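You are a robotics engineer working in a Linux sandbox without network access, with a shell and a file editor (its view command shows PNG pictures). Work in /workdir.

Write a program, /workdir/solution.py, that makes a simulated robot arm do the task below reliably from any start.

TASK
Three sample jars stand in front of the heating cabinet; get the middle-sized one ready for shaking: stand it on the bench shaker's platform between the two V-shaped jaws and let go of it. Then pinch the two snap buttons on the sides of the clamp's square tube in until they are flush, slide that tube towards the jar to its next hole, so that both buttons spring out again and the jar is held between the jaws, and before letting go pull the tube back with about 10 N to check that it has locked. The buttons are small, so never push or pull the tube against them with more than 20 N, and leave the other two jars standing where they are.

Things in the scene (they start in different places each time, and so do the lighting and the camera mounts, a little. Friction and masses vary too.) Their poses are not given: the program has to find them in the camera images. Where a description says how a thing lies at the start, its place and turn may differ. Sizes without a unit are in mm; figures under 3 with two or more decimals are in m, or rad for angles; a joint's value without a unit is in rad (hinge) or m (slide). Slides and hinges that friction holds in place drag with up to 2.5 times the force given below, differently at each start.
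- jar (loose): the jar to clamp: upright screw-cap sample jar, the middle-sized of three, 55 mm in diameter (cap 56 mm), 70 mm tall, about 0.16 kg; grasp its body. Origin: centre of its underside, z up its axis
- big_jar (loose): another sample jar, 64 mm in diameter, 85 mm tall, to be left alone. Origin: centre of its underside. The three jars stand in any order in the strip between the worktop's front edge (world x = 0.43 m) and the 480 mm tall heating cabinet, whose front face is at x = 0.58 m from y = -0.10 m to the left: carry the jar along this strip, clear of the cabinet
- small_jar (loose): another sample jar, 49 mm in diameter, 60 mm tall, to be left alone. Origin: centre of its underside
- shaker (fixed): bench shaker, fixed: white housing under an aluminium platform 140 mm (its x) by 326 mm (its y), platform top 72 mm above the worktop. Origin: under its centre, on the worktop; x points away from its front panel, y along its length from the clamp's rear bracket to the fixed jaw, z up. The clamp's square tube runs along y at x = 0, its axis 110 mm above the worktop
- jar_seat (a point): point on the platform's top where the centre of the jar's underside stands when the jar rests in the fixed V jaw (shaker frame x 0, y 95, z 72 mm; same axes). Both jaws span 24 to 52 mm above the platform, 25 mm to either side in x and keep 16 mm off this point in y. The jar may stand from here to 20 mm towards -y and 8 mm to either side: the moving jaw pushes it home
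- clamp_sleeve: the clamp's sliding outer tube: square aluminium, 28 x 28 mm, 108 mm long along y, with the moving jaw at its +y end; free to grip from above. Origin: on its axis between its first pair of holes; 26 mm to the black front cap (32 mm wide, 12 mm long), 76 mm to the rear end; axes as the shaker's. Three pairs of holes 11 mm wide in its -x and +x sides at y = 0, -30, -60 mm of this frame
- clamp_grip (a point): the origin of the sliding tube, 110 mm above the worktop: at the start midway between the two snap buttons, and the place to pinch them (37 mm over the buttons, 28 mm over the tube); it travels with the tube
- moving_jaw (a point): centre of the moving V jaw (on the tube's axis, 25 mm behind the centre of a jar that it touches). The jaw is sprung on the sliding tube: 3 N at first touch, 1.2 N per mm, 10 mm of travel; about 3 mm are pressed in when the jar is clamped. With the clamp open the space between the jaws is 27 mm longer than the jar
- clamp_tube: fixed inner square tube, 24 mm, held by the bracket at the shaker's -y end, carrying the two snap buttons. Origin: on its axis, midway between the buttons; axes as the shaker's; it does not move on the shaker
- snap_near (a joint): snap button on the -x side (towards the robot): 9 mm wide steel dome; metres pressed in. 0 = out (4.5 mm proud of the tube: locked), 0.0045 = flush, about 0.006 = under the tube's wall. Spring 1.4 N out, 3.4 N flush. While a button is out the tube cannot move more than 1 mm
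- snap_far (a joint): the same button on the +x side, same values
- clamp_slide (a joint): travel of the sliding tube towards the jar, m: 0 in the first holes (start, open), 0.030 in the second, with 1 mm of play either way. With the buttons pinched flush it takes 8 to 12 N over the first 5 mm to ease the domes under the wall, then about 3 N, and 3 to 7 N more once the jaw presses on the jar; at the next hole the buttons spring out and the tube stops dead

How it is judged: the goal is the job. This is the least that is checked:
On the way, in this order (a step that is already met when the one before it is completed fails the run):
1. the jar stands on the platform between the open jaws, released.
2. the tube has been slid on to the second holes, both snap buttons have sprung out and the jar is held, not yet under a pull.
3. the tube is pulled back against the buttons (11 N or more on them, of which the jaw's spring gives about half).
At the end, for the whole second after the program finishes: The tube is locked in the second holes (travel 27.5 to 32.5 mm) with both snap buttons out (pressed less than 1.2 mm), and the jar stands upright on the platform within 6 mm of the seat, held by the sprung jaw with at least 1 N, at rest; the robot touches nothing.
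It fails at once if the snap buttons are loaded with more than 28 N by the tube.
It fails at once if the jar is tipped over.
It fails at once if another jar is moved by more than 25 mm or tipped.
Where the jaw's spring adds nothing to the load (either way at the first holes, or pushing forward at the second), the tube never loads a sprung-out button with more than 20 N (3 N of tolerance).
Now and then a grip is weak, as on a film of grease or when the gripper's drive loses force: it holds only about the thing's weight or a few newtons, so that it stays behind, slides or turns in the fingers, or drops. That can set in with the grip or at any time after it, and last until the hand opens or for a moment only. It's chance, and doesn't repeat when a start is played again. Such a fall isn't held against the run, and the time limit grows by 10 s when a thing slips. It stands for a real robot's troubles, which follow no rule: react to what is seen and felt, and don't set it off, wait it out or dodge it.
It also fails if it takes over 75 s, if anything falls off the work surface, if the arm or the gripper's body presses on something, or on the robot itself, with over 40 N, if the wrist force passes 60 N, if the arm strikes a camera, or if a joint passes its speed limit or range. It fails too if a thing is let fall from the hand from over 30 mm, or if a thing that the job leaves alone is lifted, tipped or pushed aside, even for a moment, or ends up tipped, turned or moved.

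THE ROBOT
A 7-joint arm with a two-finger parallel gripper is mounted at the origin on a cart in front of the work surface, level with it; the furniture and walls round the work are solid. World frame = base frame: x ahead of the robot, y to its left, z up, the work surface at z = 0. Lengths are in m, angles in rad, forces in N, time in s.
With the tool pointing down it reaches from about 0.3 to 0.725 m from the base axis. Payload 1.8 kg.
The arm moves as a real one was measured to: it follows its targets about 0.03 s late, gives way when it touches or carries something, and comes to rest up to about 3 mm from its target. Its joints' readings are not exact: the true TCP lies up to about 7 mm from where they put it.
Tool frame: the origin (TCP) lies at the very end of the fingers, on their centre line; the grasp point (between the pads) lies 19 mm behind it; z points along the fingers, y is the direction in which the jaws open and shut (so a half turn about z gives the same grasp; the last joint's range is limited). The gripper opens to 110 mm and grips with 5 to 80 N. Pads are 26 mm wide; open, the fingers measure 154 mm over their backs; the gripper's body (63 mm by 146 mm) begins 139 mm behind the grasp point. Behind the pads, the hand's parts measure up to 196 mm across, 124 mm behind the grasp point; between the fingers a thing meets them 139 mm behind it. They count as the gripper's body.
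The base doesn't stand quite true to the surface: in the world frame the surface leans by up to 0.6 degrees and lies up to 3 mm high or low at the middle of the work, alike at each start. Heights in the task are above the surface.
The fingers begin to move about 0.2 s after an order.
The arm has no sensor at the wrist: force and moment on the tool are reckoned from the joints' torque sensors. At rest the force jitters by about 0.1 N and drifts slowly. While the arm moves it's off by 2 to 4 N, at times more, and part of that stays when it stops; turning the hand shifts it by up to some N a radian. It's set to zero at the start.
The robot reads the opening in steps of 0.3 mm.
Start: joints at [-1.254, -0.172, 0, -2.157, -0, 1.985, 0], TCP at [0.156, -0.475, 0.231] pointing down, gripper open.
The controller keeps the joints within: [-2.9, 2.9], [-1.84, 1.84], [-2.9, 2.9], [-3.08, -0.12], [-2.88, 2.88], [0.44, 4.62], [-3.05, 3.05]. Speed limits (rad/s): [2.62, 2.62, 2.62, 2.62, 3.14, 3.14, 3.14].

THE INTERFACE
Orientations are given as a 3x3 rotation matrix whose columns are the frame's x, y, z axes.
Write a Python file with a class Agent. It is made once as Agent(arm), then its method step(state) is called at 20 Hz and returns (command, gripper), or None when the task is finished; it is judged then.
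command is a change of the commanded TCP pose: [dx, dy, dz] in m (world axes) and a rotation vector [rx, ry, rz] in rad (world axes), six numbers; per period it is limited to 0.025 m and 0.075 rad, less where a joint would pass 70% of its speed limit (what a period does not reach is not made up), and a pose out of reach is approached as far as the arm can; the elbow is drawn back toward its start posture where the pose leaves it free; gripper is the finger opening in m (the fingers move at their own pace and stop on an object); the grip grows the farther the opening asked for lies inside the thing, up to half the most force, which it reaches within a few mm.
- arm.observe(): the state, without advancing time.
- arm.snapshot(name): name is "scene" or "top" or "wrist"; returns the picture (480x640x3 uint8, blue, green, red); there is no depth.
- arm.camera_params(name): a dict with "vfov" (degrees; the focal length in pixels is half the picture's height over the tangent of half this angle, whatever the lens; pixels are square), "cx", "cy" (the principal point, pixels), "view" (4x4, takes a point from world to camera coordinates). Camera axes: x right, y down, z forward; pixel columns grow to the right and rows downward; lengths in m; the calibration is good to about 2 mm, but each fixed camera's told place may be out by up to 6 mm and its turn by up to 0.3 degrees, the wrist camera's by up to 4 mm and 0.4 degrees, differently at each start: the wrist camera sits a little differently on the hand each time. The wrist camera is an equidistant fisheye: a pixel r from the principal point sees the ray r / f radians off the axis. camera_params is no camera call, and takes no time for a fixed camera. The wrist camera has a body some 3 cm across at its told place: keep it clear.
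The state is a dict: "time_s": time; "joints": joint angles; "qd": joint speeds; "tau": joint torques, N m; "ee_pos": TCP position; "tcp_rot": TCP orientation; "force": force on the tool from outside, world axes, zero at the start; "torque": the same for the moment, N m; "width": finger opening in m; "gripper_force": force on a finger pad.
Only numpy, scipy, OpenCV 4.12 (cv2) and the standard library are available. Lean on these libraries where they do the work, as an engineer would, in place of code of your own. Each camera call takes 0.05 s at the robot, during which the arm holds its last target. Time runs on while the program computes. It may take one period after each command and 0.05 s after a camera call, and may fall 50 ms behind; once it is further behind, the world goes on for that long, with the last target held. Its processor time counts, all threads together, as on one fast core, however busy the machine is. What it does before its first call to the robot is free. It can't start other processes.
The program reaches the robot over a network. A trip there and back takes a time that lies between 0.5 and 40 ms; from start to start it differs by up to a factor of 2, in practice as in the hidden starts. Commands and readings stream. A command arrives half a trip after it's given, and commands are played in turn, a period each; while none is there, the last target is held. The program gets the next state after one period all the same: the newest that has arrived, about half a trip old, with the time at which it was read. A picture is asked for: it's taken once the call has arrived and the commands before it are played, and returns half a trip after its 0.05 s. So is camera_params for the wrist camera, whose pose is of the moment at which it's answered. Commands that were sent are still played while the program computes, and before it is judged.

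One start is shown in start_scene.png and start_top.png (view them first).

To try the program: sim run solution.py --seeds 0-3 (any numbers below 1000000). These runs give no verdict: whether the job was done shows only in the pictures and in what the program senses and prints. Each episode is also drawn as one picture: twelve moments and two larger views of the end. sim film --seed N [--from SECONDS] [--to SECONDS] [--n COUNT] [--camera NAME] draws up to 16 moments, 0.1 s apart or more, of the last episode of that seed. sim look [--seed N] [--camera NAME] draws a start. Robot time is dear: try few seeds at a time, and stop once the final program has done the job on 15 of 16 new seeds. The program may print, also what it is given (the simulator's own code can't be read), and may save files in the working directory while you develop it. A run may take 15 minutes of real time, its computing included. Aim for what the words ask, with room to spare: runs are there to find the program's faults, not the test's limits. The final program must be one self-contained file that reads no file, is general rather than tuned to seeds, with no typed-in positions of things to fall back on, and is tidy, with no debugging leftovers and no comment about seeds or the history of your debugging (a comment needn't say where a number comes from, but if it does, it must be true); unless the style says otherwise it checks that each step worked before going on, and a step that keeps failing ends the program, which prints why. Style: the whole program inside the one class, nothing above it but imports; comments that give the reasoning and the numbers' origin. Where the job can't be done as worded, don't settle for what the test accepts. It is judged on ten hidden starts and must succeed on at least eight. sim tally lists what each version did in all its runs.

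View /workdir/start_scene.png

View /workdir/start_top.png

```bash
cd /workdir; ls -la; sim --help; sim run --help; sim film --help; sim look --help; nproc; python3 -V
```

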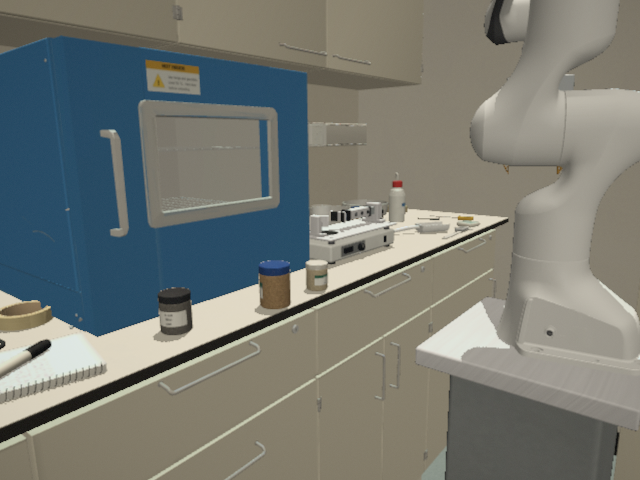

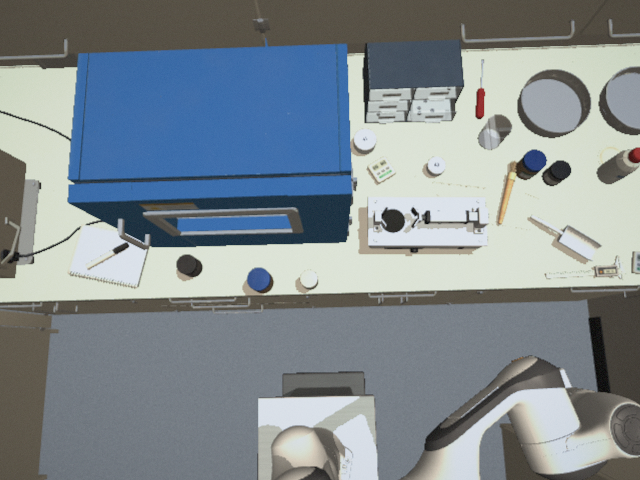

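```text
total 796
drwxr-xr-x  3 agent agent   4096 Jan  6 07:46 .
drwxr-xr-x 23 root  root    4096 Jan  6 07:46 ..
drwxr-xr-x  2 agent agent   4096 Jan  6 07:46 pics
-rw-r--r--  1 agent agent 361153 Jan  1  1970 start_scene.png
-rw-r--r--  1 agent agent 437093 Jan  1  1970 start_top.png
usage: sim [-h] {run,look,film,tally} ...

positional arguments:
  {run,look,film,tally}

options:
  -h, --help            show this help message and exit
usage: sim run [-h] [--seeds SEEDS] [--film] program

positional arguments:
  program

options:
  -h, --help     show this help message and exit
  --seeds SEEDS
  --film
usage: sim film [-h] [--seed SEED] [--from START] [--to STOP] [--n N]
                [--camera CAMERA]

options:
  -h, --help       show this help message and exit
  --seed SEED
  --from START
  --to STOP
  --n N
  --camera CAMERA
usage: sim look [-h] [--seed SEED] [--camera CAMERA]

options:
  -h, --help       show this help message and exit
  --seed SEED
  --camera CAMERA
4
Python 3.13.15
```

```bash
cd /workdir; for s in 0 1 2 3; do sim look --seed $s --camera top; done; sim look --seed 0 --camera wrist; sim look --seed 1; ls pics; sim tally
```

```text
picture: /workdir/pics/look_1.png
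picture: /workdir/pics/look_2.png
picture: /workdir/pics/look_3.png
picture: /workdir/pics/look_4.png
picture: /workdir/pics/look_5.png
picture: /workdir/pics/look_6.png
look_1.png
look_2.png
look_3.png
look_4.png
look_5.png
look_6.png
no runs yet
```

```bash
cd /workdir; python3 -c "
import cv2,numpy as np
im=[cv2.imread(f'pics/look_{i}.png') for i in range(1,7)]
print([i.shape for i in im])
cv2.imwrite('m.png',np.vstack([np.hstack(im[0:2]),np.hstack(im[2:4]),np.hstack(im[4:6])]))"
```

View /workdir/m.png

```text
[(480, 640, 3), (480, 640, 3), (480, 640, 3), (480, 640, 3), (480, 640, 3), (480, 640, 3)]
```

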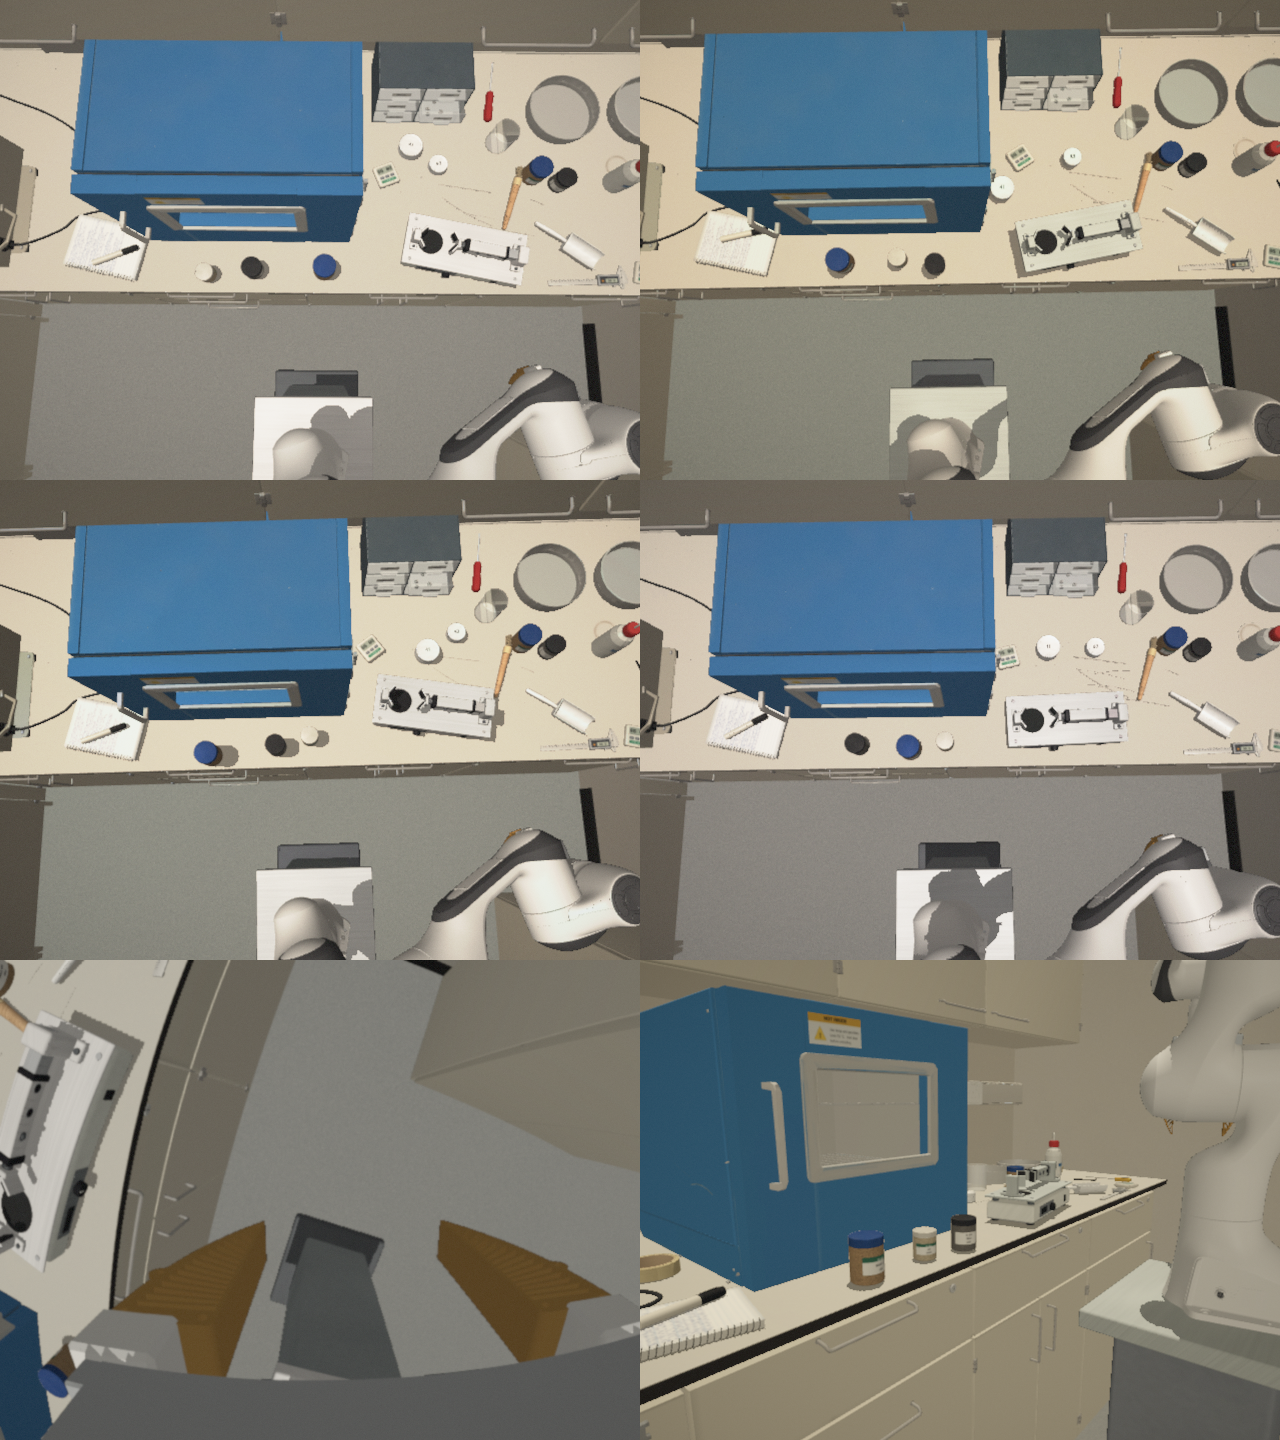

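```bash
cd /workdir; mkdir -p d; cat > p0.py <<'E'
import numpy as np, cv2, pickle, time
class Agent:
    def __init__(s, arm):
        s.arm=arm
    def step(s, st):
        np.set_printoptions(precision=4,suppress=True)
        print(st)
        o={'st':st}
        for n in ('scene','top','wrist'):
            p=s.arm.camera_params(n); o[n]=(s.arm.snapshot(n),p); print(n,p)
        T=np.eye(4);T[:3,:3]=st['tcp_rot'];T[:3,3]=st['ee_pos']
        print(np.linalg.inv(np.array(p['view'])@T))
        pickle.dump(o,open('d/p0_%d.pkl'%(time.time()*1000),'wb'))
        return None
E
sim run p0.py --seeds 0-1; ls d
```

```text
seed 0: ran (1.71 s, 0.17 s of it while the program computed)
  peaks (forces smoothed over 0.04 s; joint_speed as a share of its limit): {'wrist_N': 0.03, 'joint_speed': 0.0}
  printed:
    {'time_s': 0.0, 'joints': array([-1.254 , -0.1721,  0.    , -2.159 , -0.0001,  1.9859,  0.    ]), 'qd': array([-0.0007, -0.0003, -0.0006, -0.0003,  0.0003,  0.0009,  0.0001]), 'tau': array([ -0.0918, -27.9132,  -0.2404,  25.9316,   0.7358,   2.8031,
             0.1137]), 'ee_pos': array([ 0.1556, -0.4745,  0.2303]), 'tcp_rot': array([[ 0.3116, -0.9502, -0.0004],
           [-0.9502, -0.3116,  0.001 ],
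           [-0.001 ,  0.0001, -1.    ]]), 'force': array([0., 0., 0.]), 'torque': array([-0.0018, -0.0011, -0.0026]), 'gripper_force': 0.0, 'width': 0.11063300000000001}
    scene {'vfov': 53.17549226251063, 'cx': 312.11120998503543, 'cy': 240.868240155385, 'view': array([[-0.7819, -0.6228, -0.0268,  0.3733],
           [-0.1017,  0.17  , -0.9802,  0.1434],
           [ 0.615 , -0.7637, -0.1963,  0.7662],
           [ 0.    ,  0.    ,  0.    ,  1.    ]])}
    top {'vfov': 52.010992654689794, 'cx': 322.81842506127794, 'cy': 245.85996773398423, 'view': array([[ 0.0026, -1.    ,  0.0069, -0.0246],
           [-0.9822, -0.0038, -0.1878,  0.5585],
           [ 0.1878, -0.0063, -0.9822,  1.298 ],
           [ 0.    ,  0.    ,  0.    ,  1.    ]])}
    wrist {'vfov': 65.70646984690485, 'cx': 320.59375672672223, 'cy': 240.59708915316276, 'view': array([[-0.9501, -0.3118,  0.0009,  0.0201],
           [-0.304 ,  0.9268,  0.2208,  0.4577],
           [-0.0697,  0.2095, -0.9753,  0.5665],
           [ 0.    ,  0.    ,  0.    ,  1.    ]])}
    [[ 0.0003 -0.9756 -0.2198  0.0719]
     [ 1.      0.0001  0.0008 -0.0207]
     [-0.0008 -0.2198  0.9756 -0.2212]
     [ 0.      0.      0.      1.    ]]
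seed 1: ran (1.62 s, 0.09 s of it while the program computed)
  peaks (forces smoothed over 0.04 s; joint_speed as a share of its limit): {'wrist_N': 0.03, 'joint_speed': 0.0}
  printed:
    {'time_s': 0.0, 'joints': array([-1.254 , -0.172 ,  0.    , -2.159 , -0.0001,  1.9859, -0.    ]), 'qd': array([-0.0006, -0.0001,  0.0007,  0.0002,  0.0004,  0.0004,  0.0003]), 'tau': array([ -0.0892, -27.8939,  -0.2311,  25.9546,   0.753 ,   2.8105,
             0.1134]), 'ee_pos': array([ 0.1556, -0.4745,  0.2303]), 'tcp_rot': array([[ 0.3116, -0.9502, -0.0004],
           [-0.9502, -0.3116,  0.001 ],
           [-0.001 ,  0.0001, -1.    ]]), 'force': array([0., 0., 0.]), 'torque': array([ 0.0026, -0.006 ,  0.0018]), 'gripper_force': 0.0, 'width': 0.11063300000000001}
    scene {'vfov': 53.17549226251063, 'cx': 312.11120998503543, 'cy': 240.868240155385, 'view': array([[-0.7621, -0.6474, -0.0056,  0.414 ],
           [-0.1267,  0.1575, -0.9794,  0.1506],
           [ 0.635 , -0.7457, -0.202 ,  0.7609],
           [ 0.    ,  0.    ,  0.    ,  1.    ]])}
    top {'vfov': 52.010992654689794, 'cx': 322.81842506127794, 'cy': 245.85996773398423, 'view': array([[-0.0191, -0.9998,  0.0081, -0.0303],
           [-0.9863,  0.0175, -0.1638,  0.5263],
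           [ 0.1637, -0.0111, -0.9865,  1.3067],
           [ 0.    ,  0.    ,  0.    ,  1.    ]])}
    wrist {'vfov': 65.70646984690485, 'cx': 320.59375672672223, 'cy': 240.59708915316276, 'view': array([[-0.9501, -0.3118,  0.0009,  0.0201],
           [-0.304 ,  0.9268,  0.2208,  0.4577],
           [-0.0697,  0.2095, -0.9753,  0.5665],
           [ 0.    ,  0.    ,  0.    ,  1.    ]])}
    [[ 0.0003 -0.9756 -0.2198  0.0719]
     [ 1.      0.0001  0.0008 -0.0207]
     [-0.0008 -0.2198  0.9756 -0.2212]
     [ 0.      0.      0.      1.    ]]
2 run
p0_1799221756984.pkl
p0_1799221757370.pkl
```

```bash
cd /workdir; cat > u.py <<'E'
import numpy as np, cv2, pickle, glob
np.set_printoptions(precision=4,suppress=True,linewidth=150)
def proj(p,P,fish=False):
    V=np.array(p['view']);f=240/np.tan(np.radians(p['vfov']/2))
    c=P@V[:3,:3].T+V[:3,3]
    if fish:
        r=np.hypot(c[...,0],c[...,1])+1e-12;k=f*np.arctan2(r,c[...,2])/r
    else:k=f/c[...,2]
    return np.stack([p['cx']+k*c[...,0],p['cy']+k*c[...,1]],-1)
def ortho(im,p,x0,x1,y0,y1,z,res,fish=False):
    X,Y=np.meshgrid(np.arange(x1,x0,-res),np.arange(y1,y0,-res),indexing='ij')
    uv=proj(p,np.stack([X,Y,X*0+z],-1),fish).astype(np.float32)
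    return cv2.remap(im,uv[...,0],uv[...,1],cv2.INTER_CUBIC)
E
python3 -c "
from u import *
o=[pickle.load(open(f,'rb')) for f in sorted(glob.glob('d/p0*'))]
cv2.imwrite('m.png',np.vstack([ortho(*a['top'],0.4,0.7,-0.65,0.55,0.072,0.00075) for a in o]+[cv2.resize(o[0]['scene'][0][30:350,0:440],None,fx=1600/440,fy=1600/440/1.5)[:,:1600]]))
"
```

View /workdir/m.png

```text
Traceback (most recent call last):
  File "<string>", line 4, in <module>
    cv2.imwrite('m.png',np.vstack([ortho(*a['top'],0.4,0.7,-0.65,0.55,0.072,0.00075) for a in o]+[cv2.resize(o[0]['scene'][0][30:350,0:440],None,fx=1600/440,fy=1600/440/1.5)[:,:1600]]))
                        ~~~~~~~~~^^^^^^^^^^^^^^^^^^^^^^^^^^^^^^^^^^^^^^^^^^^^^^^^^^^^^^^^^^^^^^^^^^^^^^^^^^^^^^^^^^^^^^^^^^^^^^^^^^^^^^^^^^^^^^^^^^^^^^^^^^^^^^^^^^^^^^^^^^^^^^^^^^^^^^^
ValueError: all the input array dimensions except for the concatenation axis must match exactly, but along dimension 1, the array at index 0 has size 1601 and the array at index 2 has size 1600
```

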